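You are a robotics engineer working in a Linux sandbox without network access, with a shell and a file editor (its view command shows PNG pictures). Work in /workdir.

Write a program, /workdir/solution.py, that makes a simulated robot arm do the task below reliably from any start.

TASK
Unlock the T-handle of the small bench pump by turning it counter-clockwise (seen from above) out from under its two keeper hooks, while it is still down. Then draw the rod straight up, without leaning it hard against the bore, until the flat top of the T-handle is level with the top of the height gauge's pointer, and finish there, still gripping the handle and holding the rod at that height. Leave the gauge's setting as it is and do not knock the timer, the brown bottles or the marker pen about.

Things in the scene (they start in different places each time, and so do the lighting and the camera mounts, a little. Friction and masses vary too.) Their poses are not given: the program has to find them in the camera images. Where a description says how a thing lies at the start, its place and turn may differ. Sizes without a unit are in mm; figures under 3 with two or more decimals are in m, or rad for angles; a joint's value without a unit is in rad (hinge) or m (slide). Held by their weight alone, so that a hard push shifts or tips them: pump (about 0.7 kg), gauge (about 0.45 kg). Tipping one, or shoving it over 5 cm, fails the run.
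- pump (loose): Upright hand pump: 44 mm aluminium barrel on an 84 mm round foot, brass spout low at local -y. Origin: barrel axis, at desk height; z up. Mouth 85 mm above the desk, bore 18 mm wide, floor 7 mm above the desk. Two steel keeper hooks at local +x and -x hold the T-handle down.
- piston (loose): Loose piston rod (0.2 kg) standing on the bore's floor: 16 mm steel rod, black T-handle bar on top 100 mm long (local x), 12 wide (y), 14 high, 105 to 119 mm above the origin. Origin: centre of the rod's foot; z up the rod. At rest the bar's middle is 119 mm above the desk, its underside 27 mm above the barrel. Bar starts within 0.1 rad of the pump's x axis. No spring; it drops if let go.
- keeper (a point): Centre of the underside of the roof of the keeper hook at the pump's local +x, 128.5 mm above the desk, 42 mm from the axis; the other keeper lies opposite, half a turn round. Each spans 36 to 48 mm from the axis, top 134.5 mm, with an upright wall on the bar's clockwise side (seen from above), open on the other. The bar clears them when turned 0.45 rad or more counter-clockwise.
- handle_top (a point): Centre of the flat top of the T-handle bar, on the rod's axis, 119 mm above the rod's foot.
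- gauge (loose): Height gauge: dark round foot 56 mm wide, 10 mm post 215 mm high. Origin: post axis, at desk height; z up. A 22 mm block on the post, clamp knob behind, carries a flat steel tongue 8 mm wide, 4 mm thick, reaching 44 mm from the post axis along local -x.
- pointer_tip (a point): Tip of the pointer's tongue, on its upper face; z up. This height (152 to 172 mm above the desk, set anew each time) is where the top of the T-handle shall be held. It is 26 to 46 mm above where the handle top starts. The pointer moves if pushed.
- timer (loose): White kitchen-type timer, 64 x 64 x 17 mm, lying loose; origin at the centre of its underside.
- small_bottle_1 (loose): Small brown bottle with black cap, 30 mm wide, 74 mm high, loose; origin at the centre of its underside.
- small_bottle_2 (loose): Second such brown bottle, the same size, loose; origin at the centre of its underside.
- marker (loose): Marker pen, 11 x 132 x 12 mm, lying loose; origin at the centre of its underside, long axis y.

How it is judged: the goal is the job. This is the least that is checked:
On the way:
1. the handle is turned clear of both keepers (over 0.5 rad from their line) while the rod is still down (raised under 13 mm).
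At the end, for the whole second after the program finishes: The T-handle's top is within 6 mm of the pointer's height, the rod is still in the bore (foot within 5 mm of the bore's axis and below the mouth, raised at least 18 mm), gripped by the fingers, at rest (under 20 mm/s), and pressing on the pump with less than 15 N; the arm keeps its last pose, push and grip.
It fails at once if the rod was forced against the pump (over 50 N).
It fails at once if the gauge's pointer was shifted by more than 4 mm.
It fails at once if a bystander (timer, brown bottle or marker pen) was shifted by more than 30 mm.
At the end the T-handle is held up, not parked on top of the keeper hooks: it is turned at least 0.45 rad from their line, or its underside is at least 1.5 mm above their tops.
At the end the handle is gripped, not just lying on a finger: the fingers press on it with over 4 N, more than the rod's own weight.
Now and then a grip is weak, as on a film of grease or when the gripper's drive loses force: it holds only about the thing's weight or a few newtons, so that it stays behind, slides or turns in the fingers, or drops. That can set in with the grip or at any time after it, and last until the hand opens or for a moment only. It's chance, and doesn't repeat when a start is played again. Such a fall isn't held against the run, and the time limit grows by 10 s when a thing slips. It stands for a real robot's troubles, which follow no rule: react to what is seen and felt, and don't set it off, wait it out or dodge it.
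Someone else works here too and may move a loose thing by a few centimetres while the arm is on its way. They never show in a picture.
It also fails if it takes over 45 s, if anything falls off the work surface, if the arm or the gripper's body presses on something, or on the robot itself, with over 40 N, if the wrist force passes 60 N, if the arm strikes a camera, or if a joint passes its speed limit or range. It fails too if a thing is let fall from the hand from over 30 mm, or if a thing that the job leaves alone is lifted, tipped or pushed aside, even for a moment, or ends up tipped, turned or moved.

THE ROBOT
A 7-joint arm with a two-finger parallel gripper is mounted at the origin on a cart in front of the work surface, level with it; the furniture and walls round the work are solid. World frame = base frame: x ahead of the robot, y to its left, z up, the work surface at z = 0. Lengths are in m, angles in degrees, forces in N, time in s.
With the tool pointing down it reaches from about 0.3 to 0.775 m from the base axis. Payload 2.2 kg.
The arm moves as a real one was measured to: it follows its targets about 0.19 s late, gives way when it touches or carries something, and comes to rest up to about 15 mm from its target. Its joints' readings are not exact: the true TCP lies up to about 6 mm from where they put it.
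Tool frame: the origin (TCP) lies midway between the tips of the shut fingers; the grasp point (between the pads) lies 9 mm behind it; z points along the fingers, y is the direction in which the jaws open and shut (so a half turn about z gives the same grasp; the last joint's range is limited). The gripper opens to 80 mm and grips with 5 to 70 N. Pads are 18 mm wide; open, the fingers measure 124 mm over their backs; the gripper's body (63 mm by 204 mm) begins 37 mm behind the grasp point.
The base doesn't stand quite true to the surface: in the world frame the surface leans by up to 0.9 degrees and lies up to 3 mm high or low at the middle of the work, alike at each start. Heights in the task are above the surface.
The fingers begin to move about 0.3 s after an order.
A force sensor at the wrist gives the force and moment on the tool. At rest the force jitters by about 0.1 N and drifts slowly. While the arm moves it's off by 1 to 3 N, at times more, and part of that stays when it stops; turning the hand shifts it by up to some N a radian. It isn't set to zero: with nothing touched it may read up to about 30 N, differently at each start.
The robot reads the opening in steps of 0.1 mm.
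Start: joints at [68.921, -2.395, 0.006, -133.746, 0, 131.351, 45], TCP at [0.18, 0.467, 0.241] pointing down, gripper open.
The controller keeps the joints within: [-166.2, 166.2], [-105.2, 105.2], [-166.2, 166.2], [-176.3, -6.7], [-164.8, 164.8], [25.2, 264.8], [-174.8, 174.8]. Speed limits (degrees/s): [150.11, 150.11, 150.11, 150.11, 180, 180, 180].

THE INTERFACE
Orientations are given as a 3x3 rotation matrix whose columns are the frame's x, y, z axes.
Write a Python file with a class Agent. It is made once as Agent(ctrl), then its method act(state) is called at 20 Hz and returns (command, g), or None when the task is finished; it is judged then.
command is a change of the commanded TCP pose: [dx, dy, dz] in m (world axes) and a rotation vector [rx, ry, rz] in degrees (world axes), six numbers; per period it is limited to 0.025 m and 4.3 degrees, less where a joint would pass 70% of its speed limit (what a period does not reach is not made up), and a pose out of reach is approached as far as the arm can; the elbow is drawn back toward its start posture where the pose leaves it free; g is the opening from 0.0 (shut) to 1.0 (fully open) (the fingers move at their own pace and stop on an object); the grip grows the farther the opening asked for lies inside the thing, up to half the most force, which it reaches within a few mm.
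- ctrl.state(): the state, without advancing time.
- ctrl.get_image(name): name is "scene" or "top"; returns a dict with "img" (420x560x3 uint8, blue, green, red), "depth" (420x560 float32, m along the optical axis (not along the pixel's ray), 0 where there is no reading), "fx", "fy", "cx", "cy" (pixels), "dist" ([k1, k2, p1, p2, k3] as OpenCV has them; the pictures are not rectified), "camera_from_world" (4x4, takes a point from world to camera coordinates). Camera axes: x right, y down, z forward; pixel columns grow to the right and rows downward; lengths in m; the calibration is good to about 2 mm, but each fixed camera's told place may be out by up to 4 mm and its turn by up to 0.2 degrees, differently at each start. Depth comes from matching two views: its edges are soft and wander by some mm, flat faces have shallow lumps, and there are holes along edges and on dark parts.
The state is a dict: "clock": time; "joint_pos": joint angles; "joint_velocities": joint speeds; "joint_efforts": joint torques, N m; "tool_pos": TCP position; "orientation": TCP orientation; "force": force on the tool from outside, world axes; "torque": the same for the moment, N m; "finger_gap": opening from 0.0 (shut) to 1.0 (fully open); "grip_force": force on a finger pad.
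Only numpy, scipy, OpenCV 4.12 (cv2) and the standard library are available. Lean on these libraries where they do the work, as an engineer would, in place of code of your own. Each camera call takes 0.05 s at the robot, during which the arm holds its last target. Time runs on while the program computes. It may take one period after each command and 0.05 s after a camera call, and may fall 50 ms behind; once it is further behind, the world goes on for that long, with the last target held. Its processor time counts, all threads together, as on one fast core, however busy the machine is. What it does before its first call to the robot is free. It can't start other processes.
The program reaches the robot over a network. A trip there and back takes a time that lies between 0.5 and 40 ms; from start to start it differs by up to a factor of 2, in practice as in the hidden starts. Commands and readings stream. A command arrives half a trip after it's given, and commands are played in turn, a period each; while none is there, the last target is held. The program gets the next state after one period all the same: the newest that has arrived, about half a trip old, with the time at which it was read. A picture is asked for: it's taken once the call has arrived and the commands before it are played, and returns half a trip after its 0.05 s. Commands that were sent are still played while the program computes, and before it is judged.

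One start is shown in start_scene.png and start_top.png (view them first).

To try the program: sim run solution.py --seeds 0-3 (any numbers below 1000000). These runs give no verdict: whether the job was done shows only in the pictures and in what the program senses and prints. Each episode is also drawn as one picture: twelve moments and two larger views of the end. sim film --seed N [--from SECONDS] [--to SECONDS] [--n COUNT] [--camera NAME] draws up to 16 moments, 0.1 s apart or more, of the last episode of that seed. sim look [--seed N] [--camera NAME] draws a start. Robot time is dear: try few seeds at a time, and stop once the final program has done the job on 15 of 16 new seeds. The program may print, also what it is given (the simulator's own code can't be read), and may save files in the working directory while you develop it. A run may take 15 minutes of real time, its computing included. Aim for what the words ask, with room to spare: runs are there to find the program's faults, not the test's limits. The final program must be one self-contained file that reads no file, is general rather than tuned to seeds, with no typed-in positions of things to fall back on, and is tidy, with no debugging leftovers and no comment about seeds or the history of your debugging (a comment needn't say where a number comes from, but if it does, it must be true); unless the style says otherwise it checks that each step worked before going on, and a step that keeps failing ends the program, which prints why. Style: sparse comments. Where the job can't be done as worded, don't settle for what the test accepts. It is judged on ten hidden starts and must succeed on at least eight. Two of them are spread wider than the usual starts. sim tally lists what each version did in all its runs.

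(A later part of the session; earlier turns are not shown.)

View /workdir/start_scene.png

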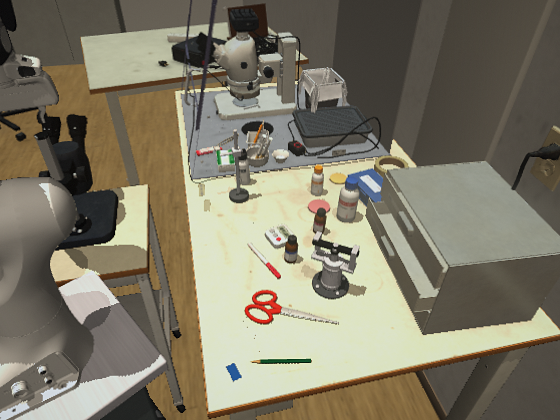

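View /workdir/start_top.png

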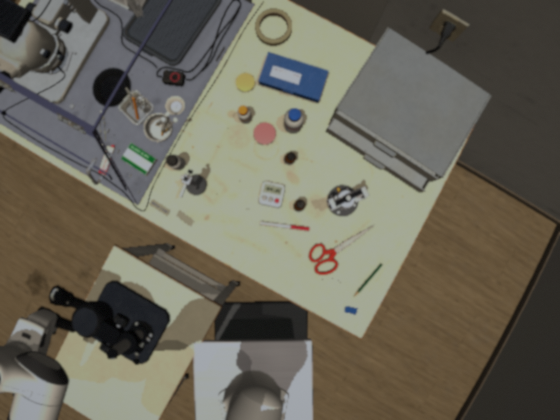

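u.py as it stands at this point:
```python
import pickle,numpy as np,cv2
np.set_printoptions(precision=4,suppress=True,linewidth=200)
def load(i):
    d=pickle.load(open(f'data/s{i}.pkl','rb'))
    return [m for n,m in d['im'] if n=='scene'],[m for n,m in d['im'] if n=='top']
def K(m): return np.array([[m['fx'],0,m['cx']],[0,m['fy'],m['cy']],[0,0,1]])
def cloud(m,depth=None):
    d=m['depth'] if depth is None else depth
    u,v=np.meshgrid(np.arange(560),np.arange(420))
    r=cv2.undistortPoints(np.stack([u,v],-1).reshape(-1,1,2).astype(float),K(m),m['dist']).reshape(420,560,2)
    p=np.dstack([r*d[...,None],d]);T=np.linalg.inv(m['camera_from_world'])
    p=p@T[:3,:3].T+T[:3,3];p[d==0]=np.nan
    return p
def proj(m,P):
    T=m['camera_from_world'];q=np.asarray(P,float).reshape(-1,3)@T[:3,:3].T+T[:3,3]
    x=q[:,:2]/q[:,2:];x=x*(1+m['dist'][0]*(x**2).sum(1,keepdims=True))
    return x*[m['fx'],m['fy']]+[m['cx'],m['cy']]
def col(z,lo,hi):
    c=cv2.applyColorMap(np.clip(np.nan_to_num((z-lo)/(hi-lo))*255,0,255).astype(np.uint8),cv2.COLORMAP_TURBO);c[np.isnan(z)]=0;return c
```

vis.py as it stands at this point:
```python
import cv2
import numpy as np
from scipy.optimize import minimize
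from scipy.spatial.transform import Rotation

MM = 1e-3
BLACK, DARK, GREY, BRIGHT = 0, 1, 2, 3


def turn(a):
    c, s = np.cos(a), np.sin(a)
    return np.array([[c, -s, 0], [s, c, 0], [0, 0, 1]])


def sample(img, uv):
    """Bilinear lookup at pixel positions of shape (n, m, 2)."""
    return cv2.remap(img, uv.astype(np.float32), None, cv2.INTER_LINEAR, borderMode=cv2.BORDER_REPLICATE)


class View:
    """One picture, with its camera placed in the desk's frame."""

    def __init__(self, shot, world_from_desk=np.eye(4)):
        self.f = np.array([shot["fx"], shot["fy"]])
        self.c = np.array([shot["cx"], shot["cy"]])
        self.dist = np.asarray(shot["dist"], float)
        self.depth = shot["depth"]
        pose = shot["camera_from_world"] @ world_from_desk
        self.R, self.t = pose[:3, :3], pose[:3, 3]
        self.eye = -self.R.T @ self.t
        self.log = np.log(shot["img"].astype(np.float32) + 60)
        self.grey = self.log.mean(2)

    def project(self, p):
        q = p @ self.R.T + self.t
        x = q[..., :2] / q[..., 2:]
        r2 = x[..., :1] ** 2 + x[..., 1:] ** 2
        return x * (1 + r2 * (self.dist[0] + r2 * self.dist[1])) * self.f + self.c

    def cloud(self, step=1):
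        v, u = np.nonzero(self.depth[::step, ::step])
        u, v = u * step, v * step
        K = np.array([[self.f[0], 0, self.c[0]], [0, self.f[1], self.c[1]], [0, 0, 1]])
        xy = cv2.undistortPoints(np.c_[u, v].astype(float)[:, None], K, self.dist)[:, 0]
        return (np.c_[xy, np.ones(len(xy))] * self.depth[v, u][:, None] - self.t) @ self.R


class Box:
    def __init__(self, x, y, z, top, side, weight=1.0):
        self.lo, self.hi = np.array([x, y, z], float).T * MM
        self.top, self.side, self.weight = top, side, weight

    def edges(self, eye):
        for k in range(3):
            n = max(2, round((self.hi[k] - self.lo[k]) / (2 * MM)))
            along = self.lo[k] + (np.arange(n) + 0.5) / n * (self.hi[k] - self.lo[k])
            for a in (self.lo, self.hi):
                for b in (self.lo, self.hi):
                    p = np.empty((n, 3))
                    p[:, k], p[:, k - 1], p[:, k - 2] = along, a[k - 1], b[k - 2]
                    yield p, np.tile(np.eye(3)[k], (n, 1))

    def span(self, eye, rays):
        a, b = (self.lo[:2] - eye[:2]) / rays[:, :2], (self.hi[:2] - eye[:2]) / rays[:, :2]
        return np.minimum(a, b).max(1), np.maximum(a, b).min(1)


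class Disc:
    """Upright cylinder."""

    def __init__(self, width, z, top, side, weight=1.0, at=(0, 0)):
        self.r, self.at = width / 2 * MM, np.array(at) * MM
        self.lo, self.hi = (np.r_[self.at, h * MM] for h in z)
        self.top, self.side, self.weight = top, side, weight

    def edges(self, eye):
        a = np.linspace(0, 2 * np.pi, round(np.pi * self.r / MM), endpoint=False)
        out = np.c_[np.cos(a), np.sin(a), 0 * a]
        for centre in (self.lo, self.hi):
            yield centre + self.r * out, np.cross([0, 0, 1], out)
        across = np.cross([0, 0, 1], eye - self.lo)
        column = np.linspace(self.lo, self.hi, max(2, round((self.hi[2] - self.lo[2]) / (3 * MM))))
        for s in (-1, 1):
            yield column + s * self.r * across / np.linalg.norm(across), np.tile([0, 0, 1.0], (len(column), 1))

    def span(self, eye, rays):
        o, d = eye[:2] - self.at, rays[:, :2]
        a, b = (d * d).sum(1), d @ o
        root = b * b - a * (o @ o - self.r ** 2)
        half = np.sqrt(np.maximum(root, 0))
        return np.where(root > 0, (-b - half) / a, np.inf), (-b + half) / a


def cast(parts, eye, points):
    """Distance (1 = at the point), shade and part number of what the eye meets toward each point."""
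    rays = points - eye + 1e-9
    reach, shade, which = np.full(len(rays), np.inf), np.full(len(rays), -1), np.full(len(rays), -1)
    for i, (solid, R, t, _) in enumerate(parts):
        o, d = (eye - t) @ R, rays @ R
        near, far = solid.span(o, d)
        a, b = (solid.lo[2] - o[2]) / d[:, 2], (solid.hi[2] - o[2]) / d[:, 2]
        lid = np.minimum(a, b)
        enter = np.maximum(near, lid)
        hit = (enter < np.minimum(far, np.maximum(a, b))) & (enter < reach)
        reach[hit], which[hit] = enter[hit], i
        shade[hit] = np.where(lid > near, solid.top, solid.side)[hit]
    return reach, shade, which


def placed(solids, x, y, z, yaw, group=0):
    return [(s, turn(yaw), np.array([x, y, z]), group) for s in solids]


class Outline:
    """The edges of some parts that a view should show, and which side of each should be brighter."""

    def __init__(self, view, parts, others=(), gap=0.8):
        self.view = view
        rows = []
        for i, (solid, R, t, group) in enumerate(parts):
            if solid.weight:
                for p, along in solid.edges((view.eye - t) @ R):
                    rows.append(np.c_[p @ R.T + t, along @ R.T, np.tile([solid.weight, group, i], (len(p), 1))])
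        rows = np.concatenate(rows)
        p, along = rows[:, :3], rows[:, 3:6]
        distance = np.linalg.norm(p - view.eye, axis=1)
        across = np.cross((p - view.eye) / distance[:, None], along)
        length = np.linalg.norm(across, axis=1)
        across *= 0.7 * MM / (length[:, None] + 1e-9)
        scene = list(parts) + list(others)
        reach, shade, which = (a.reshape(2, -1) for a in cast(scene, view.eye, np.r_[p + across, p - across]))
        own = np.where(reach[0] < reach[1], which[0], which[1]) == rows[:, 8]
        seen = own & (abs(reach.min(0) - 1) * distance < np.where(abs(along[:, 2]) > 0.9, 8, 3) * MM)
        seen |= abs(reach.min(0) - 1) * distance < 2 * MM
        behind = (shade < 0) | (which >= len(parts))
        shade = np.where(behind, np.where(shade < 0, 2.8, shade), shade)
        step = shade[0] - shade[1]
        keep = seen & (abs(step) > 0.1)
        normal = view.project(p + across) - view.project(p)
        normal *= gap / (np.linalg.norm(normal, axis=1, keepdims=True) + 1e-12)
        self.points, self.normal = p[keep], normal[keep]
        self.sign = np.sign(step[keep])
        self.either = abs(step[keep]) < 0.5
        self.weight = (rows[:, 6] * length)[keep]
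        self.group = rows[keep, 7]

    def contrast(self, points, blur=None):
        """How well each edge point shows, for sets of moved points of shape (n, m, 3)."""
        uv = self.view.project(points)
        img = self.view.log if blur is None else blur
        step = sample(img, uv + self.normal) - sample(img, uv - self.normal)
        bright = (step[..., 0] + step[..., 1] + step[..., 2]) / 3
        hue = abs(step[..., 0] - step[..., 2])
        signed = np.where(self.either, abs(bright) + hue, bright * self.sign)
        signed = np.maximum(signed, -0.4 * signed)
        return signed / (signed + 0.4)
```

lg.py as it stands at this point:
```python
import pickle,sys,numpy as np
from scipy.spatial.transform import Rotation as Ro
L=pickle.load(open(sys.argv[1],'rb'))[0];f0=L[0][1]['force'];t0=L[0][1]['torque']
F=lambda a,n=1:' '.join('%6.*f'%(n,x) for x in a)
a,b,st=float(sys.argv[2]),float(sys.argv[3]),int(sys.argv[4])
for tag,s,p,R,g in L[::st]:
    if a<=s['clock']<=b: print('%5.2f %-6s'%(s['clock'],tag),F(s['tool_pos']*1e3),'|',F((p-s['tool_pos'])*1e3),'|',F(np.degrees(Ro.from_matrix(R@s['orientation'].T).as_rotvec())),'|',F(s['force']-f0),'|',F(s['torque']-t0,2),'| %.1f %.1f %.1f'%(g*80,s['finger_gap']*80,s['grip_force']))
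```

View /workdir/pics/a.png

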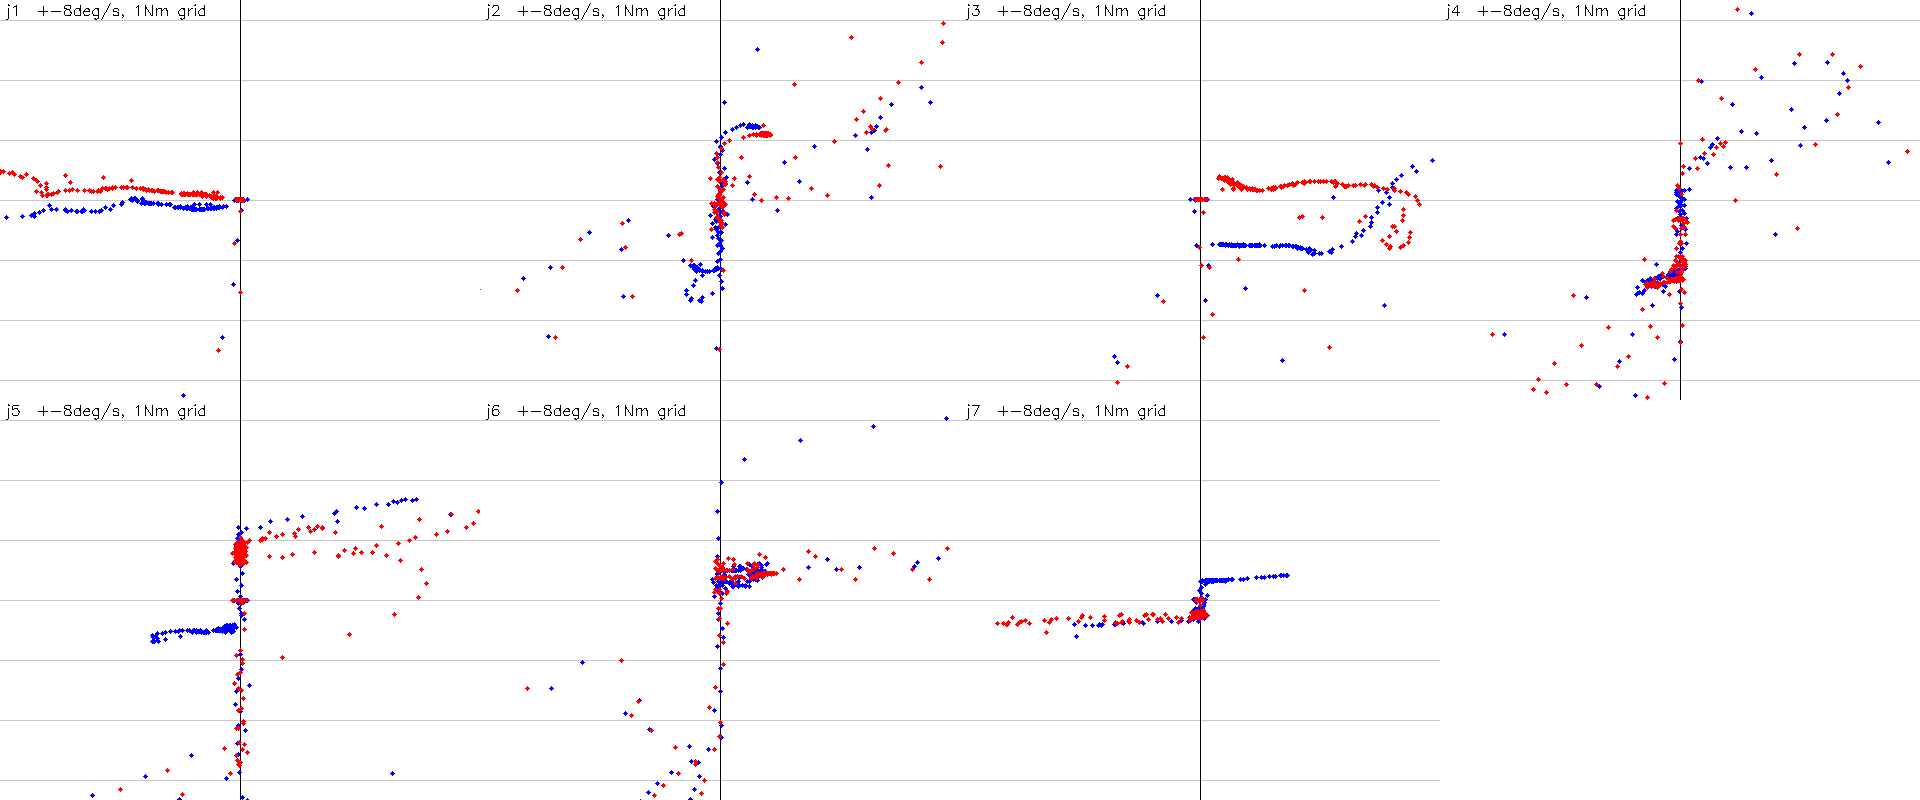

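```bash
cd /workdir; cat > solution.py <<'E'
"""Unlock the bench pump's T-handle and hold it level with the height gauge's pointer."""
from collections import deque, namedtuple
from itertools import product

import cv2
import numpy as np
from scipy.spatial.transform import Rotation

MM = 1e-3
DT = 0.05
UP = np.array([0.0, 0.0, 1.0])

HANDLE_TOP = 126 * MM
BAR_WIDTH = 12 * MM
POINTER_RANGE = (152 * MM, 172 * MM)
STROKE = 80 * MM
PAD_HALF = 9 * MM
GRIP_DEPTH = 11.5 * MM  # any deeper and the pads meet the rod, which is wider than the bar
UNLOCKED = 0.56
CROSSING_Z, HOVER_Z = 0.34, 0.25

# Arm: link geometry (a, d, alpha), joint and tool stiffness, joint friction.
LINKS = [(0, 0.333, 0), (0, 0, -90), (0, 0.316, 90), (0.0825, 0, 90),
         (-0.0825, 0.384, -90), (0, 0, 90), (0.088, 0, 90)]
JOINT_STIFFNESS = np.diag([40, 30, 50, 25, 35, 25, 10])
TOOL_STIFFNESS = np.diag([400, 400, 400, 15, 15, 15])
FRICTION = np.array([0.5, 1.0, 0.5, 0.9, 0.5, 0.3, 0.25])


class Setback(Exception):
    """A step did not work."""


def turn(yaw):
    return Rotation.from_rotvec(yaw * UP).as_matrix()


def wrap(angle, period=2 * np.pi):
    return (angle + period / 2) % period - period / 2


def grid(*axes):
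    return np.array(list(product(*axes)), float)


def spread(half, step):
    return np.arange(-half, half + step / 2, step)


# ---------------------------------------------------------------- shapes

BLACK, DARK, GREY, DESK, BRIGHT = 0, 1, 2, 2.8, 3
Part = namedtuple("Part", "solid R t moving")


class Box:
    """Sizes in mm; top and side are shades; weight is how far its edges are trusted."""

    def __init__(self, x, y, z, top=GREY, side=GREY, weight=1.0):
        self.lo, self.hi = np.array([x, y, z], float).T * MM
        self.top, self.side, self.weight = top, side, weight

    def edges(self, eye):
        for k in range(3):
            n = max(2, round((self.hi[k] - self.lo[k]) / (2 * MM)))
            along = self.lo[k] + (np.arange(n) + 0.5) / n * (self.hi[k] - self.lo[k])
            for a, b in product((self.lo, self.hi), repeat=2):
                p = np.empty((n, 3))
                p[:, k], p[:, k - 1], p[:, k - 2] = along, a[k - 1], b[k - 2]
                yield p, np.tile(np.eye(3)[k], (n, 1))

    def span(self, eye, rays):
        a, b = (self.lo[:2] - eye[:2]) / rays[:, :2], (self.hi[:2] - eye[:2]) / rays[:, :2]
        return np.minimum(a, b).max(1), np.maximum(a, b).min(1)

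    def distance(self, points):
        out = np.maximum(self.lo - points, points - self.hi)
        return (np.linalg.norm(np.maximum(out, 0), axis=1) + np.minimum(out.max(1), 0)).min(initial=1.0)


class Cylinder:
    def __init__(self, width, z, top, side, weight=1.0):
        self.r = width / 2 * MM
        self.lo, self.hi = z[0] * MM * UP, z[1] * MM * UP
        self.top, self.side, self.weight = top, side, weight

    def edges(self, eye):
        a = np.linspace(0, 2 * np.pi, round(np.pi * self.r / MM), endpoint=False)
        out = np.c_[np.cos(a), np.sin(a), 0 * a]
        for centre in (self.lo, self.hi):
            yield centre + self.r * out, np.cross(UP, out)
        across = np.cross(UP, eye)
        column = np.linspace(self.lo, self.hi, max(2, round((self.hi[2] - self.lo[2]) / (3 * MM))))
        for side in (-self.r, self.r):
            yield column + side * across / np.linalg.norm(across), np.tile(UP, (len(column), 1))

    def span(self, eye, rays):
        o, d = eye[:2], rays[:, :2]
        a, b = (d * d).sum(1), d @ o
        root = b * b - a * (o @ o - self.r ** 2)
        half = np.sqrt(np.maximum(root, 0))
        return np.where(root > 0, (-b - half) / a, np.inf), (-b + half) / a


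KEEPERS = [Box((36, 48), (-14.5, -8.5), (85, 128.5)), Box((36, 48), (-14.5, 9.5), (128.5, 134.5), BRIGHT),
           Box((-48, -36), (8.5, 14.5), (85, 128.5)), Box((-48, -36), (-9.5, 14.5), (128.5, 134.5), BRIGHT)]
BARREL = [Cylinder(84, (0, 6), DARK, DARK), Cylinder(44, (6, 85), BRIGHT, GREY),
          Box((-47, 47), (-12.5, 12.5), (77, 84.9), GREY, GREY, 0.7)]
PISTON = [Box((-50, 50), (-6, 6), (112, 126), BLACK, BLACK), Cylinder(12, (125, 126.3), BRIGHT, BRIGHT),
          Cylinder(19.5, (107, 112), BLACK, BLACK, 0.5), Cylinder(16, (7, 107), GREY, GREY, 0)]
STAND = [Cylinder(56, (0, 12), DARK, DARK), Cylinder(10, (12, 215), BRIGHT, DARK)]
SLIDER = [Box((-11, 11), (-11, 11), (-10, 6.5), BRIGHT), Box((-44, -11), (-4, 4), (-4, 0), BRIGHT),
          Box((17, 25), (-4, 4), (-5.5, 2.5), BLACK, BLACK)]
PUMP, GAUGE = (BARREL + KEEPERS, PISTON), (STAND, SLIDER)
HAND = [Box((-31.5, 31.5), (-102, 102), (-112, -46)), Box((-50, 50), (-50, 50), (-330, -112))]

# A thing's pose: place and yaw, then the twist and rise of its moving part.
X, Y, YAW, TWIST, RISE = range(5)


def place(thing, pose):
    base = np.array([pose[X], pose[Y], 0])
    R, twisted = turn(pose[YAW]), turn(pose[YAW] + pose[TWIST])
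    return ([Part(s, R, base, 0) for s in thing[0]]
            + [Part(s, twisted, base + pose[RISE] * UP, 1) for s in thing[1]])


def edge_points(parts):
    return np.concatenate([p @ part.R.T + part.t for part in parts for p, _ in part.solid.edges(np.ones(3))])


def fingers(gap):
    half = gap / 2 / MM
    return [Box((-10.5, 10.5), sorted((s * half, s * (half + thick))), z)
            for s in (-1, 1) for thick, z in ((15, (-22, 0)), (26, (-46, -22)))]


def cast(parts, eye, points):
    """Range (1 = at the point), shade and number of the part that the eye meets toward each point."""
    rays = points - eye + 1e-9
    reach, shade, which = np.full(len(rays), np.inf), np.full(len(rays), DESK), np.full(len(rays), -1)
    for i, (solid, R, t, _) in enumerate(parts):
        o, d = (eye - t) @ R, rays @ R
        near, far = solid.span(o, d)
        a, b = (solid.lo[2] - o[2]) / d[:, 2], (solid.hi[2] - o[2]) / d[:, 2]
        lid = np.minimum(a, b)
        enter = np.maximum(near, lid)
        hit = (enter < np.minimum(far, np.maximum(a, b))) & (enter < reach)
        reach[hit], which[hit] = enter[hit], i
        shade[hit] = np.where(lid > near, solid.top, solid.side)[hit]
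    return reach, shade, which


# ---------------------------------------------------------------- vision

class View:
    """One picture, with its camera placed in the desk's frame."""

    def __init__(self, shot, desk=np.eye(4), blur=0.8):
        self.K = np.array([[shot["fx"], 0, shot["cx"]], [0, shot["fy"], shot["cy"]], [0, 0, 1]])
        self.dist = np.asarray(shot["dist"], float)
        self.depth, self.blur = shot["depth"], blur
        pose = shot["camera_from_world"] @ desk
        self.R, self.t = pose[:3, :3], pose[:3, 3]
        self.eye = -self.R.T @ self.t
        log = np.log(shot["img"].astype(np.float32) + 60)
        self.tones = np.dstack([log.mean(2), log[..., 0] - log[..., 2]])

    def project(self, points):
        flat = np.float32(points).reshape(-1, 1, 3)
        xy = cv2.perspectiveTransform(flat, np.r_[np.c_[self.R, self.t][:2], [[0, 0, 0, 0], np.r_[self.R[2], self.t[2]]]])
        x, y = xy[:, 0, 0], xy[:, 0, 1]
        r2 = x * x + y * y
        k1, k2, _, _, k3 = self.dist.tolist()
        bend = 1 + r2 * (k1 + r2 * (k2 + r2 * k3))
        (fx, _, cx), (_, fy, cy) = self.K[:2].tolist()
        return np.stack([x * bend * fx + cx, y * bend * fy + cy], -1).reshape(*points.shape[:-1], 2)

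    def read(self, pixels):
        return cv2.remap(self.tones, np.float32(pixels), None, cv2.INTER_LINEAR, borderMode=cv2.BORDER_REPLICATE)

    def cloud(self, step=1):
        v, u = (step * i for i in np.nonzero(self.depth[::step, ::step]))
        xy = cv2.undistortPoints(np.c_[u, v].astype(float)[:, None], self.K, self.dist)[:, 0]
        return (np.c_[xy, np.ones(len(xy))] * self.depth[v, u][:, None] - self.t) @ self.R


class Outline:
    """The edges of a thing that a view should show, and which side of each should be the brighter."""

    def __init__(self, view, thing, pose, others=()):
        self.view, self.pose = view, np.array(pose, float)
        parts = place(thing, pose)
        rows = np.concatenate([np.c_[p @ R.T + t, along @ R.T, np.tile([solid.weight, moving, i], (len(p), 1))]
                               for i, (solid, R, t, moving) in enumerate(parts) if solid.weight
                               for p, along in solid.edges((view.eye - t) @ R)])
        p, along, (weight, moving, owner) = rows[:, :3], rows[:, 3:6], rows[:, 6:].T
        distance = np.linalg.norm(p - view.eye, axis=1)
        across = np.cross((p - view.eye) / distance[:, None], along)
        length = np.linalg.norm(across, axis=1)
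        across *= 0.7 * MM / (length[:, None] + 1e-9)
        hits = cast(parts + list(others), view.eye, np.r_[p + across, p - across])
        reach, shade, which = (a.reshape(2, -1) for a in hits)
        miss = abs(reach.min(0) - 1) * distance
        own = np.where(reach[0] < reach[1], which[0], which[1]) == owner
        seen = miss < np.where(own, np.where(abs(along[:, 2]) > 0.9, 8, 3), 2) * MM
        step = shade[0] - shade[1]
        keep = seen & (step != 0)
        normal = (view.project(p + across) - view.project(p))[keep]
        self.normal = normal * view.blur / (np.linalg.norm(normal, axis=1, keepdims=True) + np.float32(1e-9))
        self.points = np.float32(p[keep] - [pose[X], pose[Y], 0])
        self.sign, self.faint = np.float32(np.sign(step[keep])), abs(step[keep]) < 0.5
        self.weight, self.moving = np.float32(weight * length)[keep], np.float32(moving[keep])

    def score(self, poses):
        """Mean edge contrast, 0 to 1, at each of some poses near the one it was drawn for."""
        if not len(self.points):
            return np.zeros(len(poses))
        q, change = np.float32(poses).T[..., None], np.float32(poses - self.pose).T[..., None]
        angle = change[YAW] + self.moving * change[TWIST]
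        c, s, (x, y, z) = np.cos(angle), np.sin(angle), self.points.T
        pixels = self.view.project(np.stack([q[X] + c * x - s * y, q[Y] + s * x + c * y,
                                             z + self.moving * change[RISE]], -1))
        step = self.view.read(pixels + self.normal) - self.view.read(pixels - self.normal)
        contrast = np.where(self.faint, abs(step[..., 0]) + abs(step[..., 1]), step[..., 0] * self.sign)
        contrast = np.maximum(contrast, -0.4 * contrast)
        return contrast / (contrast + 0.4) @ self.weight / self.weight.sum()

    def best(self, *offsets):
        poses = self.pose + grid(*offsets)
        scores = self.score(poses)
        return poses[scores.argmax()], scores.max()


def refine(view, thing, pose, steps, others=(), rounds=4):
    """Pattern search from a pose, with steps that halve each round."""
    outline = Outline(view, thing, pose, others)
    moves = grid(*[(0, -s, s) if s else (0,) for s in steps])
    for _ in range(rounds):
        for _ in range(3):
            scores = outline.score(pose + moves)
            pose = pose + moves[scores.argmax()]
            if scores.argmax() == 0:
                break
        moves /= 2
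    return pose, scores.max()


def desk_frame(shots):
    """World-from-desk transform, from the plane that the depth pictures show in front of the robot."""
    planes = []
    for shot in shots:
        p = View(shot).cloud(3)
        reach = np.hypot(p[:, 0], p[:, 1])
        p = p[(reach > 0.3) & (reach < 0.8) & (abs(p[:, 2]) < 0.025) & (abs(p[:, 1]) < p[:, 0])]
        A, flat = np.c_[p[:, :2], np.ones(len(p))], np.ones(len(p), bool)
        for tolerance in (12, 8, 6, 6):
            plane = np.linalg.lstsq(A[flat], p[flat, 2], rcond=None)[0]
            flat = abs(A @ plane - p[:, 2]) < tolerance * MM
        planes.append(plane)
    a, b, c = np.mean(planes, 0)
    desk = np.eye(4)
    desk[:3, :3], desk[2, 3] = Rotation.from_rotvec([b, -a, 0]).as_matrix(), c
    return desk


def find_foot(scene, top, cloud, radius, heights, points_wanted):
    """Place, within the arm's reach, of a dark round foot with something above it at the given heights."""
    cell = 3 * MM
    xs, ys = np.arange(0.2, 0.85, cell), np.arange(-0.55, 0.55, cell)
    desk = np.dstack([*np.meshgrid(xs, ys, indexing="ij"), np.full((len(xs), len(ys)), 6 * MM)])

    def rim(view):
        flat = np.ascontiguousarray(view.read(view.project(desk))[..., 0])
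        total = 0
        for a in np.arange(24) * np.pi / 12:
            outer, inner = (cv2.warpAffine(flat, np.c_[np.eye(2), [r * np.cos(a), r * np.sin(a)]], flat.shape[::-1],
                                           borderMode=cv2.BORDER_REPLICATE)
                            for r in ((radius + 5 * MM) / cell, (radius - 5 * MM) / cell))
            total = total + np.clip((outer - inner) / 0.3, -0.25, 1)
        return total / 24

    p = cloud[(cloud[:, 2] > heights[0]) & (cloud[:, 2] < heights[1])]
    count = np.histogram2d(p[:, 0], p[:, 1], [np.r_[a, a[-1] + cell] - cell / 2 for a in (xs, ys)])[0]
    above = np.minimum(cv2.GaussianBlur(count, (0, 0), 5) * 2 * np.pi * 25 / points_wanted, 1)
    score = (rim(top) + 0.5 * cv2.dilate(rim(scene), np.ones((5, 5)))) * (0.3 + 0.7 * above)
    return desk[np.unravel_index(score.argmax(), score.shape)][:2]


class Bench:
    """Where the things are. Poses are as the scene camera sees them; adding shift gives the arm's view."""

    def __init__(self, scene_shot, top_shot):
        self.desk = desk_frame([scene_shot, top_shot])
        scene, top = View(scene_shot, self.desk), View(top_shot, self.desk, blur=1.2)
        from_top = top.cloud()
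        cloud = np.r_[from_top, scene.cloud()]
        pump_top = self.fit_from_above(top, PUMP, find_foot(scene, top, cloud, 42 * MM, (0.085, 0.14), 200), np.pi, 0)
        gauge_top = self.fit_from_above(top, GAUGE, find_foot(scene, top, cloud, 28 * MM, (0.145, 0.2), 15),
                                        2 * np.pi, np.mean(POINTER_RANGE))

        near = spread(18 * MM, 2 * MM)
        pump, _ = Outline(scene, PUMP, pump_top, place(GAUGE, gauge_top)).best(near, near, [0], [0], [0])
        gauge = gauge_top + pump - pump_top
        self.pump, pump_score = refine(scene, PUMP, pump, [MM, MM, 0.04, 0.04, 0], place(GAUGE, gauge))
        near = spread(3 * MM, 1.5 * MM)
        gauge, _ = Outline(scene, GAUGE, gauge, place(PUMP, self.pump)).best(
            near, near, [0], [0], spread(12 * MM, 1.5 * MM))
        self.gauge, self.gauge_score = refine(scene, GAUGE, gauge, [MM, MM, 0.04, 0, MM], place(PUMP, self.pump))
        if min(pump_score, self.gauge_score) < 0.2:
            raise Setback("the pump or the gauge is not to be seen")
        self.pointer = np.clip(self.gauge[RISE], *POINTER_RANGE)
        self.shift = np.r_[(pump_top - self.pump)[:2] / 2, 0]
        tall = from_top[(from_top[:, 2] > 0.14) & (np.linalg.norm(from_top[:, :2] - gauge_top[:2], axis=1) > 0.06)]
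        self.furniture = np.unique(np.round((tall - 2 * self.shift) / (6 * MM)), axis=0) * 6 * MM

    @staticmethod
    def fit_from_above(top, thing, xy, period, rise):
        tries = [refine(top, thing, np.r_[xy, yaw, 0, rise], [2 * MM, 2 * MM, 0.1, 0, 0], rounds=1)
                 for yaw in np.arange(0, period, np.pi / 8)]
        return refine(top, thing, max(tries, key=lambda t: t[1])[0], [MM, MM, 0.04, 0, 0])[0]

    @staticmethod
    def follow(view, thing, pose, others, least):
        """The thing's pose if it now shows clearly better elsewhere, else None."""
        outline = Outline(view, thing, pose, others)
        near, far = spread(2 * MM, MM), spread(75 * MM, 3 * MM)
        stay = outline.best(near, near, [0], [0], [0])[1]
        found, _ = outline.best(far, far, [0], [0], [0])
        if np.linalg.norm(found - pose) < 4 * MM:
            return None
        tries = [refine(view, thing, found + [0, 0, yaw, 0, 0], [2 * MM, 2 * MM, 0.08, 0, 0], others, 2)
                 for yaw in spread(0.6, 0.3)]
        found, score = refine(view, thing, max(tries, key=lambda t: t[1])[0], [MM, MM, 0.03, 0, 0], others)
        return found if score > max(least, 1.2 * stay) else None

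    def check(self, view, hand):
        """Look whether the pump or the gauge has been moved."""
        pump = self.follow(view, PUMP, self.pump, hand + place(GAUGE, self.gauge), 0.2)
        if pump is not None:
            self.pump = pump
        gauge = self.follow(view, GAUGE, self.gauge, hand + place(PUMP, self.pump), 0.6 * self.gauge_score)
        if gauge is not None:
            self.gauge = gauge
        return pump is not None or gauge is not None

    def find_handle(self, view, hand, twists):
        """Refresh the pump's pose, with its handle down and turned by about one of the given angles."""
        others = hand + place(GAUGE, self.gauge)
        tries = [refine(view, PUMP, np.r_[self.pump[:TWIST], twist, 0], [1.5 * MM, 1.5 * MM, 0.04, 0.08, 0], others, 2)
                 for twist in twists]
        self.pump, _ = refine(view, PUMP, max(tries, key=lambda t: t[1])[0], [MM / 2, MM / 2, 0.02, 0.02, 0], others, 2)

    def handle_height(self, view, hand, pose):
        """How far above the given pose the handle shows."""
        others = hand + place(GAUGE, self.gauge) + place((PUMP[0], []), self.pump)
        outline = Outline(view, ([], PISTON), pose, others)
        return outline.best([0], [0], [0], [0], np.arange(-14, 6, 0.25) * MM)[0][RISE] - pose[RISE]


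# ---------------------------------------------------------------- planning

class Grasp(namedtuple("Grasp", "start end tilt offset")):
    """The hand's first and last angle from the keepers' line, its lean and its place along the bar."""

    def pose(self, axis, yaw, height):
        lean = Rotation.from_rotvec([0, self.tilt, 0]).as_matrix()
        return np.r_[axis[:2], height] + turn(yaw)[:, 0] * self.offset, turn(yaw) @ lean @ np.diag([1, -1, -1])

    @property
    def corner(self):
        """How far the lowest corner of a pad lies below the TCP."""
        return PAD_HALF * abs(np.sin(self.tilt))

    @property
    def height(self):
        return HANDLE_TOP - GRIP_DEPTH + 0.6 * self.corner


def opening(lead, slack):
    """Jaw gap that leaves some slack on each side of a bar lying at an angle to the pads."""
    return (BAR_WIDTH + 2 * PAD_HALF * abs(np.sin(lead))) / np.cos(lead) + 2 * slack


def plan_grasp(bench):
    """The plainest grasp that keeps the hand clear of the gauge, the keepers and the furniture."""
    pump = bench.pump
    obstacles = np.r_[edge_points(place(GAUGE, bench.gauge))[::2], bench.furniture]
    obstacles = obstacles[np.linalg.norm(obstacles[:, :2] - pump[:2], axis=1) < 0.2]
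    keepers = edge_points(place((KEEPERS, []), pump))[::2]
    angles = np.r_[pump[TWIST], np.arange(0.05, 1.4, 0.1)]
    angles = angles[angles >= pump[TWIST]]
    best = (-np.inf, None, None)
    for tilt, offset in product((0, -0.2, 0.2, -0.4, 0.4), (0, -8 * MM, 8 * MM, -15 * MM, 15 * MM)):
        bother = 0.5 * abs(tilt) + 16 * abs(offset)
        if 1 - bother < best[0]:
            continue
        trial = Grasp(0, 0, tilt, offset)
        room, finger_room = [], []
        for angle in angles:
            p, R = trial.pose(pump, pump[YAW] + angle, trial.height)
            room.append(min(box.distance((obstacles - p) @ R) for box in HAND))
            gap = opening(min(angle - pump[TWIST], 0.6), 10 * MM)
            finger_room.append(min(box.distance((keepers - p) @ R) for box in fingers(gap) + HAND[:1]))
        for i, j in product(range(len(angles)), repeat=2):
            lead = angles[i] - pump[TWIST]
            if j < i or lead > 0.6 or angles[j] < 0.64:
                continue
            clear = min(room[i:j + 1])
            merit = (min(clear / (25 * MM), min(finger_room[i:j + 1]) / (8 * MM), 1)
                     - bother - 0.5 * lead - 0.4 * abs(angles[j] - 0.75))
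            if merit > best[0]:
                best = (merit, Grasp(angles[i], angles[j], tilt, offset), clear)
    if best[1] is None or best[2] < 3 * MM:
        raise Setback("there is no room for the hand round the pump")
    return best[1]


# ---------------------------------------------------------------- arm

def difference(to, start):
    return np.r_[to[0] - start[0], Rotation.from_matrix(to[1] @ start[1].T).as_rotvec()]


def displaced(pose, twist):
    return pose[0] + twist[:3], Rotation.from_rotvec(twist[3:]).as_matrix() @ pose[1]


def jacobian(joints, tcp):
    R, p, columns = np.eye(3), np.zeros(3), []
    for (a, d, alpha), angle in zip(LINKS, joints):
        p = p + a * R[:, 0]
        R = R @ Rotation.from_euler("XZ", [alpha, angle], degrees=True).as_matrix()
        p = p + d * R[:, 2]
        columns.append(np.r_[np.cross(R[:, 2], tcp - p), R[:, 2]])
    return np.array(columns).T


class Servo:
    """Turns goal poses into commands, making up for the joints' friction and any steady error."""

    def __init__(self, state):
        self.sent = state["tool_pos"], state["orientation"]
        self.goals = deque([self.sent] * 6, maxlen=6)
        self.trim = np.zeros(6)

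    def command(self, state, goal):
        now = state["tool_pos"], state["orientation"]
        self.goals.append(goal)
        pace = abs(difference(goal, self.goals[0]))
        if pace[:3].max() < 8 * MM and pace[3:].max() < 0.03:
            limit = np.r_[[6 * MM] * 3, [0.02] * 3]
            self.trim = np.clip(self.trim + 0.06 * difference(self.goals[0], now), -limit, limit)
        J = jacobian(state["joint_pos"], now[0])
        behind = np.linalg.pinv(J) @ difference(goal, now)
        torque = FRICTION * np.clip(behind / np.radians(0.08), -1, 1)
        push = J @ np.linalg.solve(J.T @ TOOL_STIFFNESS @ J + JOINT_STIFFNESS, torque)
        step = difference(displaced(goal, self.trim + push), self.sent)
        step /= max(1, np.linalg.norm(step[:3]) / 0.024, np.linalg.norm(step[3:]) / np.radians(4.2))
        self.sent = displaced(self.sent, step)
        return np.r_[step[:3], np.degrees(step[3:])]


# ---------------------------------------------------------------- the job

class Agent:
    def __init__(self, ctrl):
        self.ctrl = ctrl
        self.job = self.run()
        self.desk = np.eye(4)
        self.forces = deque(maxlen=8)
        self.gap = STROKE
        self.servo = None

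    def act(self, state):
        self.state = state
        self.forces.append(state["force"])
        self.servo = self.servo or Servo(state)
        try:
            next(self.job)
        except StopIteration:
            return None
        except Setback as why:
            print("Giving up:", why)
            return None
        R, t = self.desk[:3, :3], self.desk[:3, 3]
        return self.servo.command(state, (R @ self.goal[0] + t, R @ self.goal[1])), self.gap / STROKE

    @property
    def tool(self):
        R, t = self.desk[:3, :3], self.desk[:3, 3]
        return (self.state["tool_pos"] - t) @ R, R.T @ self.state["orientation"]

    @property
    def gap_now(self):
        return self.state["finger_gap"] * STROKE

    def force(self, periods=2):
        return np.mean(list(self.forces)[-periods:], 0)

    def look(self):
        """A scene picture, and the parts of the hand that hide things in it."""
        p, R = self.tool
        hand = [Part(box, R, p - self.bench.shift, 0) for box in HAND + fingers(self.gap_now)]
        return View(self.ctrl.get_image("scene"), self.desk), hand

    def hand_pose(self, angle, height):
        """Hand at an angle from the keepers' line and a height above the desk."""
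        p, R = self.grasp.pose(self.bench.pump, self.line + angle, height)
        return p + self.bench.shift, R @ self.flip

    def wait(self, seconds):
        for _ in range(round(seconds / DT)):
            yield

    def trace(self, path, seconds, watch=lambda: None):
        """Run along path(0..1) with a soft start and stop."""
        n = max(1, round(seconds / DT))
        for u in np.arange(1, n + 1) / n:
            self.goal = path(u * u * (3 - 2 * u))
            yield
            watch()

    def move(self, pose, seconds, watch=lambda: None):
        start, change = self.goal, difference(pose, self.goal)
        yield from self.trace(lambda u: displaced(start, u * change), seconds, watch)

    def settle(self, tolerance, seconds, watch=lambda: None):
        for _ in range(round(seconds / DT)):
            error = difference(self.goal, self.tool)
            if np.linalg.norm(error[:3]) < tolerance and np.linalg.norm(error[3:]) < 15 * tolerance:
                return
            yield
            watch()

    def guard(self, limit, what):
        rest = self.force(4)

        def watch():
            if np.linalg.norm(self.force() - rest) > limit:
                self.goal = self.tool
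                raise Setback(f"unexpected force while {what}")
        return watch

    def open_to(self, gap):
        self.gap = gap
        for _ in range(round(1.5 / DT)):
            if self.gap_now > gap - 2 * MM:
                return
            yield
        raise Setback("the fingers do not open")

    def run(self):
        yield from self.survey()
        self.gap = 0
        p, R = self.goal
        yield from self.move((np.r_[p[:2], CROSSING_Z], R), 0.7)
        for _ in range(4):
            try:
                yield from self.approach()
                yield from self.feel_handle()
                yield from self.unlock()
                yield from self.draw_up()
                return
            except Setback as why:
                print("Backing off:", why)
                yield from self.back_off()
        raise Setback("too many failed tries")

    def survey(self):
        for tries_left in (2, 1, 0):
            try:
                self.bench = Bench(self.ctrl.get_image("scene"), self.ctrl.get_image("top"))
                break
            except Setback:
                if not tries_left:
                    raise
        self.desk = self.bench.desk
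        self.goal = self.tool
        yield

    def choose_grasp(self):
        self.grasp, self.line = plan_grasp(self.bench), self.bench.pump[YAW]
        pump = self.bench.pump
        last_joint = np.pi / 4 + np.arctan2(pump[Y], pump[X]) - self.line - (self.grasp.start + self.grasp.end) / 2
        self.flip = turn(np.pi if abs(wrap(last_joint + np.pi)) < abs(wrap(last_joint)) else 0)

    def fly(self, pose):
        """Swing round the base to a pose, staying close in and high until near it."""
        (p0, R0), (p1, R1) = self.goal, pose
        (a0, r0), (a1, r1) = ((np.arctan2(p[1], p[0]), np.hypot(p[0], p[1])) for p in (p0, p1))
        spin = wrap(np.arctan2(R1[1, 0], R1[0, 0]) - a1 - np.pi / 4) - wrap(np.arctan2(R0[1, 0], R0[0, 0]) - a0 - np.pi / 4)
        lean = Rotation.from_matrix(R1 @ (turn(spin + a1 - a0) @ R0).T).as_rotvec()
        swing = abs(a1 - a0)

        def path(u):
            a, r = a0 + u * (a1 - a0), r0 + u ** 2 * (r1 - r0) - 0.06 * min(swing, 1) * np.sin(np.pi * u)
            R = Rotation.from_rotvec(u * lean).as_matrix() @ turn(u * (spin + a1 - a0)) @ R0
            return np.array([r * np.cos(a), r * np.sin(a), p0[2] + u ** 4 * (p1[2] - p0[2])]), R

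        yield from self.trace(path, 0.6 + max(1.2 * swing, 0.8 * abs(spin), 4 * abs(r1 - r0)))

    def approach(self):
        """Bring the shut fingers to just above the handle, looking again on the way."""
        for _ in range(4):
            self.choose_grasp()
            yield from self.fly(self.hand_pose(self.grasp.start, HOVER_Z))
            yield from self.settle(5 * MM, 0.6)
            if self.bench.check(*self.look()):
                continue
            watch = self.guard(7, "coming down")
            yield from self.move(self.hand_pose(self.grasp.start, HANDLE_TOP + 20 * MM), 1.3, watch)
            yield from self.settle(2 * MM, 0.6, watch)
            if not self.bench.check(*self.look()):
                return
            yield from self.rise()
        raise Setback("the things keep moving")

    def rise(self):
        p, R = self.goal
        yield from self.move((np.r_[p[:2], HOVER_Z], R), 0.9)
        yield from self.settle(10 * MM, 0.4)

    def feel_handle(self):
        """Touch the handle's top, which ties the arm's height to the desk's."""
        expected = HANDLE_TOP + self.grasp.corner
        yield from self.wait(0.2)
        rest = self.force(4)
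        while (self.force() - rest)[2] < 1.8:
            if self.goal[0][2] < expected - 16 * MM:
                raise Setback("the handle is not under the fingers")
            self.goal = self.goal[0] - 0.7 * MM * UP, self.goal[1]
            yield
        self.bench.shift[2] = self.tool[0][2] - expected
        self.goal = self.hand_pose(self.grasp.start, expected + 4 * MM)
        for _ in range(round(1 / DT)):
            yield
            if self.tool[0][2] > self.goal[0][2] - 3 * MM:
                break
        if abs(self.bench.shift[2]) > 12 * MM:
            self.bench.shift[2] = 0
            raise Setback("touched something other than the handle")

    def straddle(self, angle, slack):
        """Open the fingers and bring them down on both sides of the bar."""
        yield from self.open_to(opening(angle - self.bench.pump[TWIST], slack))
        watch = self.guard(5, "reaching round the handle")
        pose = self.hand_pose(angle, self.grasp.height)
        yield from self.move(pose, 0.2 + 25 * np.linalg.norm(pose[0] - self.goal[0]), watch)
        yield from self.settle(0.8 * MM, 1.0, watch)
        yield from self.wait(0.2)

    def grip(self):
        """Close slowly, giving way to the finger that touches first, so that the pump is not pushed."""
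        rest, across = self.force(5), self.goal[1][:, 1]
        for _ in range(round(6 / DT)):
            if self.gap_now < BAR_WIDTH + 1.2 * MM or self.state["grip_force"] > 4:
                break
            felt = (self.force() - rest) @ across
            if abs(felt) > 0.7:
                give = 0.45 * MM * np.sign(felt) * across
                self.goal = self.goal[0] + give, self.goal[1]
                self.bench.shift += give
                self.gap = max(self.gap - 0.2 * MM, 0)
            else:
                self.gap = max(self.gap - 0.7 * MM, 0)
            yield
        self.gap = 0
        for _ in range(round(0.8 / DT)):
            yield
            if self.state["grip_force"] > 25:
                break
        yield from self.wait(0.15)
        if abs(self.gap_now - BAR_WIDTH) > 2.5 * MM:
            raise Setback("the bar is not between the pads")

    def unlock(self):
        """Turn the handle clear of the keepers, then let go of it to see where it stands."""
        angle, end = self.grasp.start, self.grasp.end
        yield from self.straddle(angle, 10 * MM)
        if self.bench.pump[TWIST] > UNLOCKED:
            return
        yield from self.grip()
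        watch = self.guard(15, "turning the handle")
        yield from self.trace(lambda u: self.hand_pose(angle + u * (end - angle), self.grasp.height),
                              0.3 + 1.8 * (end - angle), watch)
        yield from self.settle(1.5 * MM, 0.6, watch)
        yield from self.open_to(opening(0, 6 * MM))
        self.note_handle(np.arange(end, -0.15, -0.25))

    def note_handle(self, twists):
        """Look at the handle, which should be down and clear of the keepers."""
        before = self.bench.pump
        self.bench.find_handle(*self.look(), twists)
        self.bench.shift[:2] -= self.bench.pump[:2] - before[:2]
        if self.bench.pump[TWIST] < UNLOCKED:
            raise Setback("the handle is not clear of the keepers")

    def holding(self):
        return self.state["grip_force"] > 12 and abs(self.gap_now - BAR_WIDTH) < 2.5 * MM

    def draw_up(self):
        for _ in range(4):
            yield from self.wait(0.2)
            yield from self.grip()
            if self.holding() and (yield from self.lift()):
                return
            print("The grip is not holding; setting the rod down to grip it again.")
            yield from self.set_down()
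        raise Setback("the handle keeps slipping")

    def lift(self):
        """Raise the gripped handle to the pointer's height; True if it is seen to stay there."""
        bench, seated = self.bench, self.tool[0]
        bias = bench.handle_height(*self.look(), bench.pump)
        watch = self.guard(9, "drawing the rod up")
        target = np.r_[self.goal[0][:2], seated[2] + bench.pointer - HANDLE_TOP]
        yield from self.move((target, self.goal[1]), 1.6, watch)
        yield from self.settle(0.6 * MM, 1.5, watch)
        for pause in (0.1, 0.8):
            yield from self.wait(pause)
            if not self.holding():
                return False
            moved = self.tool[0] - seated
            slip = bias - bench.handle_height(*self.look(), bench.pump + np.r_[moved[:2], 0, 0, moved[2]])
            if slip > 2.5 * MM:
                return False
        yield
        return self.holding() and abs(self.tool[0][2] - target[2]) < 2 * MM

    def lower_rod(self):
        """Come down until the rod stands on the bore's floor."""
        floor = self.grasp.height + self.bench.shift[2]
        rest = self.force(4)
        while self.tool[0][2] > floor + MM and self.gap_now > BAR_WIDTH / 2 and (self.force() - rest)[2] < 6:
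            if self.goal[0][2] < floor - 3 * MM:
                break
            self.goal = self.goal[0] - min(1.5 * MM, max(self.goal[0][2] - floor, 0.2 * MM)) * UP, self.goal[1]
            yield
        self.goal = np.r_[self.goal[0][:2], self.tool[0][2]], self.goal[1]

    def set_down(self):
        yield from self.lower_rod()
        yield from self.open_to(opening(0, 8 * MM))
        self.note_handle(self.bench.pump[TWIST] + spread(0.5, 0.25))
        angle = self.bench.pump[YAW] + self.bench.pump[TWIST] - self.line
        if abs(angle - self.grasp.end) > 0.25:
            raise Setback("the handle has swung round")
        yield from self.straddle(self.grasp.end, 8 * MM)

    def back_off(self):
        if abs(self.gap_now - BAR_WIDTH) < 5 * MM:
            yield from self.lower_rod()
            yield from self.open_to(opening(0, 8 * MM))
        yield from self.rise()
        self.gap = 0
        view, hand = self.look()
        self.bench.check(view, hand)
        self.bench.find_handle(view, hand, np.arange(0, 1.6, 0.25))
E
cat > devtail.py <<'E'


import pickle as _pk, time as _tm
_A = Agent
_hh, _fh, _ck = Bench.handle_height, Bench.find_handle, Bench.check
_cur = [None]
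def _now(): return '%.1f' % _cur[0].state['clock']
def _pp(q): return '%.1f %.1f %.1f %.1f %.1f' % (q[0]*1e3, q[1]*1e3, np.degrees(q[2]), np.degrees(q[3]), q[4]*1e3)
def hh(b, v, h, pose):
    r = _hh(b, v, h, pose); print(_now(), 'height', round(r*1e3, 2), 'rise', round(pose[4]*1e3, 1)); _cur[0].pics[-1]['pose'] = pose; return r
def fh(b, v, h, t):
    _fh(b, v, h, t); print(_now(), 'handle', _pp(b.pump))
def ck(b, v, h):
    r = _ck(b, v, h)
    if r: print(_now(), 'MOVED', _pp(b.pump), '|', _pp(b.gauge))
    return r
Bench.handle_height, Bench.find_handle, Bench.check = hh, fh, ck
class _C:
    def __init__(s, c, a): s.c, s.a = c, a
    def get_image(s, n):
        im = s.c.get_image(n); b = getattr(s.a, 'bench', None)
        s.a.pics.append(dict(name=n, im=im, st=s.a.state, pump=b and b.pump.copy(), gauge=b and b.gauge.copy(), shift=b and b.shift.copy())); return im
class Agent(_A):
    def __init__(s, c):
        super().__init__(_C(c, s)); s.log = []; s.pics = []; _cur[0] = s
    def choose_grasp(s):
        super().choose_grasp(); b = s.bench
        print(_now(), 'pump', _pp(b.pump), '| gauge', _pp(b.gauge), '| shift', (b.shift*1e3).round(1), 'grasp', np.round(s.grasp, 3))
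    def grip(s):
        a = s.bench.shift.copy(); yield from super().grip()
        print(_now(), 'grip give %.1f dz %.1f gap %.1f F %.1f' % ((s.bench.shift-a)@s.goal[1][:, 1]*1e3, a[2]*1e3, s.gap_now*1e3, s.state['grip_force']))
    def act(s, st):
        r = super().act(st); g = s.job; names = []
        while g is not None and hasattr(g, 'gi_code'): names.append(g.gi_code.co_name); g = g.gi_yieldfrom
        if r is not None: s.log.append(('/'.join(names[1:]), st, s.goal, s.tool, s.gap, s.servo.trim.copy()))
        else:
            s.ctrl.get_image('scene')
            k = int(abs(s.pics[0]['im']['camera_from_world'][:3, 3].sum())*1e8) % 10000000
            _pk.dump((s.log, s.pics, s.bench.__dict__), open(f'/workdir/data/r_{k}.pkl', 'wb')); print('KEY', k)
        return r
E
cat > go.sh <<'E'
#!/bin/bash
cd /workdir; cat solution.py ${2:-/dev/null} devtail.py > dev.py; sim run dev.py --seeds $1 > o.txt 2>&1
awk '/^seed [0-9]+:/{s=$2;sub(":","",s)} /KEY/{system("mv data/r_"$2".pkl data/r"s".pkl")}' o.txt; grep -v 'KEY\|printed:\|drawn' o.txt | sed 's/peaks (.*): //'
E
chmod +x go.sh
cat > lg.py <<'E'
import pickle,sys,numpy as np
from scipy.spatial.transform import Rotation as Ro
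L=pickle.load(open('data/r%s.pkl'%sys.argv[1],'rb'))[0];f0=L[0][1]['force'];t0=L[0][1]['torque']
F=lambda a,n=1:' '.join('%5.*f'%(n,x) for x in a)
a,b,st=float(sys.argv[2]),float(sys.argv[3]),int(sys.argv[4])
for tag,s,goal,tool,g,trim in L[::st]:
    if a<=s['clock']<=b: print('%5.2f %-14s'%(s['clock'],'/'.join(t[:4] for t in tag.split('/'))),F(tool[0]*1e3),'|',F((goal[0]-tool[0])*1e3),'|',F(np.degrees(Ro.from_matrix(goal[1]@tool[1].T).as_rotvec())),'|',F(s['force']-f0),'|',F(s['torque']-t0,2),'| %.1f %.1f %.1f'%(g*1e3,s['finger_gap']*80,s['grip_force']))
E
cat > off.py <<'E'
from solution import *
from u import load
import time
for i in range(32):
    S,T=load(i);t=time.time();b=Bench(S[0],T[0]);t1=time.time()
    try: g=np.round(plan_grasp(b),3)
    except Setback as e: g=e
    t2=time.time();m=b.check(View(S[1],b.desk),[]);b2=Bench(S[1],T[1])
    print(i,np.degrees(b.pump[2:4]).round(1),(b.shift*1e3).round(1),'h %.1f %.1f'%(b.gauge[4]*1e3,b2.gauge[4]*1e3),'%.2f'%b.gauge_score,g,m,'%.2f %.2f %.2f'%(t1-t,t2-t1,time.time()-t2-(t1-t)))
E
OMP_NUM_THREADS=1 python3 off.py
```

```text
0 [55.5  5.7] [2.1 0.5 0. ] h 153.2 153.1 0.43 [0.1  0.65 0.   0.  ] False 0.59 0.01 0.17
1 [120.2  -1.7] [-3.3  1.   0. ] h 168.0 168.1 0.44 [-0.03  0.65  0.    0.  ] False 0.42 0.01 0.14
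2 [61.5  0.6] [4.  0.1 0. ] h 165.1 165.2 0.48 [0.01 0.65 0.   0.  ] False 0.42 0.01 0.11
3 [94.   0.3] [ 0.6 -1.2  0. ] h 163.4 163.0 0.52 [0.005 0.65  0.    0.   ] False 0.56 0.01 0.13
4 [60.8  0.6] [-0.8 -0.7  0. ] h 168.0 168.0 0.47 [0.01 0.65 0.   0.  ] False 0.46 0.01 0.08
5 [74.7 -0.9] [-0.1  0.6  0. ] h 170.2 170.2 0.52 [-0.015  0.65   0.     0.   ] False 0.48 0.01 0.20
6 [80.4 -2.9] [-1.2 -2.4  0. ] h 171.7 171.4 0.52 [-0.05  0.65  0.2   0.  ] False 0.42 0.10 0.04
7 [70.1 -1.1] [3.2 1.9 0. ] h 160.6 161.0 0.47 [0.55 0.75 0.2  0.  ] False 0.45 0.20 0.06
8 [108.6  -2.6] [-2.  -1.1  0. ] h 155.6 155.9 0.48 [-0.045  0.65   0.     0.   ] False 0.56 0.01 0.16
9 [108.3  -4.9] [ 2.3 -1.6  0. ] h 169.2 169.5 0.55 [-0.085  0.65  -0.2    0.   ] False 0.45 0.08 0.03
10 [64.9  3.4] [-0.9 -1.1  0. ] h 167.2 167.1 0.44 [0.06 0.65 0.   0.  ] False 0.34 0.01 0.12
11 [57.   3.2] [-0.9 -0.1  0. ] h 157.4 157.5 0.43 [0.055 0.65  0.    0.   ] False 0.38 0.01 0.31
12 [67.5 -1.1] [-1.8  1.   0. ] h 156.2 156.5 0.47 [-0.02  0.65  0.    0.  ] False 0.55 0.01 0.17
13 [72.1 -1.7] [1.7 0.4 0. ] h 159.2 159.4 0.46 [-0.03  0.65  0.    0.  ] False 0.56 0.01 0.14
14 [114.2   3.2] [-1.6 -1.1  0. ] h 167.2 167.5 0.38 [0.055 0.75  0.    0.   ] False 0.55 0.14 0.18
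15 [57.   3.2] [-1.4  1.7  0. ] h 170.5 170.2 0.52 [0.055 0.65  0.    0.   ] False 0.56 0.01 0.12
16 [79.  -2.9] [-3.5 -4.3  0. ] h 166.5 166.0 0.47 [-0.05  0.65  0.    0.  ] False 0.54 0.01 0.15
17 [80.8 -4. ] [-3.7 -2.6  0. ] h 172.4 172.5 0.53 [-0.07  0.65  0.    0.  ] False 0.55 0.01 0.17
18 [59.8  6.6] [-0.8  2.7  0. ] h 169.2 169.0 0.46 [0.115 0.65  0.    0.   ] False 0.51 0.01 0.11
19 [59.2  2. ] [1.9 1.6 0. ] h 164.2 164.4 0.44 [0.035 0.65  0.    0.   ] False 0.40 0.01 0.12
20 [90.9 -2. ] [1.5 1.3 0. ] h 150.6 150.9 0.32 [-0.035  0.65   0.     0.   ] False 0.47 0.01 0.02
21 [60.6  7.2] [2.1 2.4 0. ] h 155.4 155.1 0.54 [0.125 0.65  0.    0.   ] False 0.44 0.01 0.08
22 [99.   0.9] [3.8 1.6 0. ] h 157.8 158.1 0.42 [0.015 0.65  0.    0.   ] False 0.44 0.01 0.08
23 [62.1 -0.3] [2.  0.1 0. ] h 160.4 160.5 0.43 [-0.005  0.65   0.     0.   ] False 0.37 0.01 0.17
24 [90.3  2.9] [-0.9  1.9  0. ] h 153.2 153.1 0.52 [ 0.05  0.75 -0.2   0.  ] False 0.38 0.11 0.13
25 [79.4  0. ] [0.8 2.5 0. ] h 167.0 167.1 0.44 [0.   0.65 0.   0.  ] False 0.54 0.01 0.17
26 [103.3   4.9] [-0.4 -0.9  0. ] h 162.0 162.0 0.52 [0.085 0.65  0.    0.   ] False 0.56 0.01 0.19
27 [76.8  2.9] [ 2.4 -0.7  0. ] h 167.7 168.0 0.47 [0.05 0.65 0.   0.  ] False 0.42 0.01 0.05
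28 [57.2  3.4] [0.2 1.2 0. ] h 153.8 153.5 0.46 [0.06 0.65 0.   0.  ] False 0.35 0.01 0.10
29 [73.2  4. ] [-3.2  3.   0. ] h 168.8 168.5 0.50 [0.07 0.65 0.   0.  ] False 0.36 0.01 0.12
30 [95.7  3.7] [-2.8 -1.4  0. ] h 159.1 159.0 0.46 [0.065 0.65  0.    0.   ] False 0.36 0.01 0.14
31 [87.4  2.3] [4.4 3.4 0. ] h 154.9 155.1 0.42 [0.04 0.65 0.   0.  ] False 0.48 0.01 0.02
```

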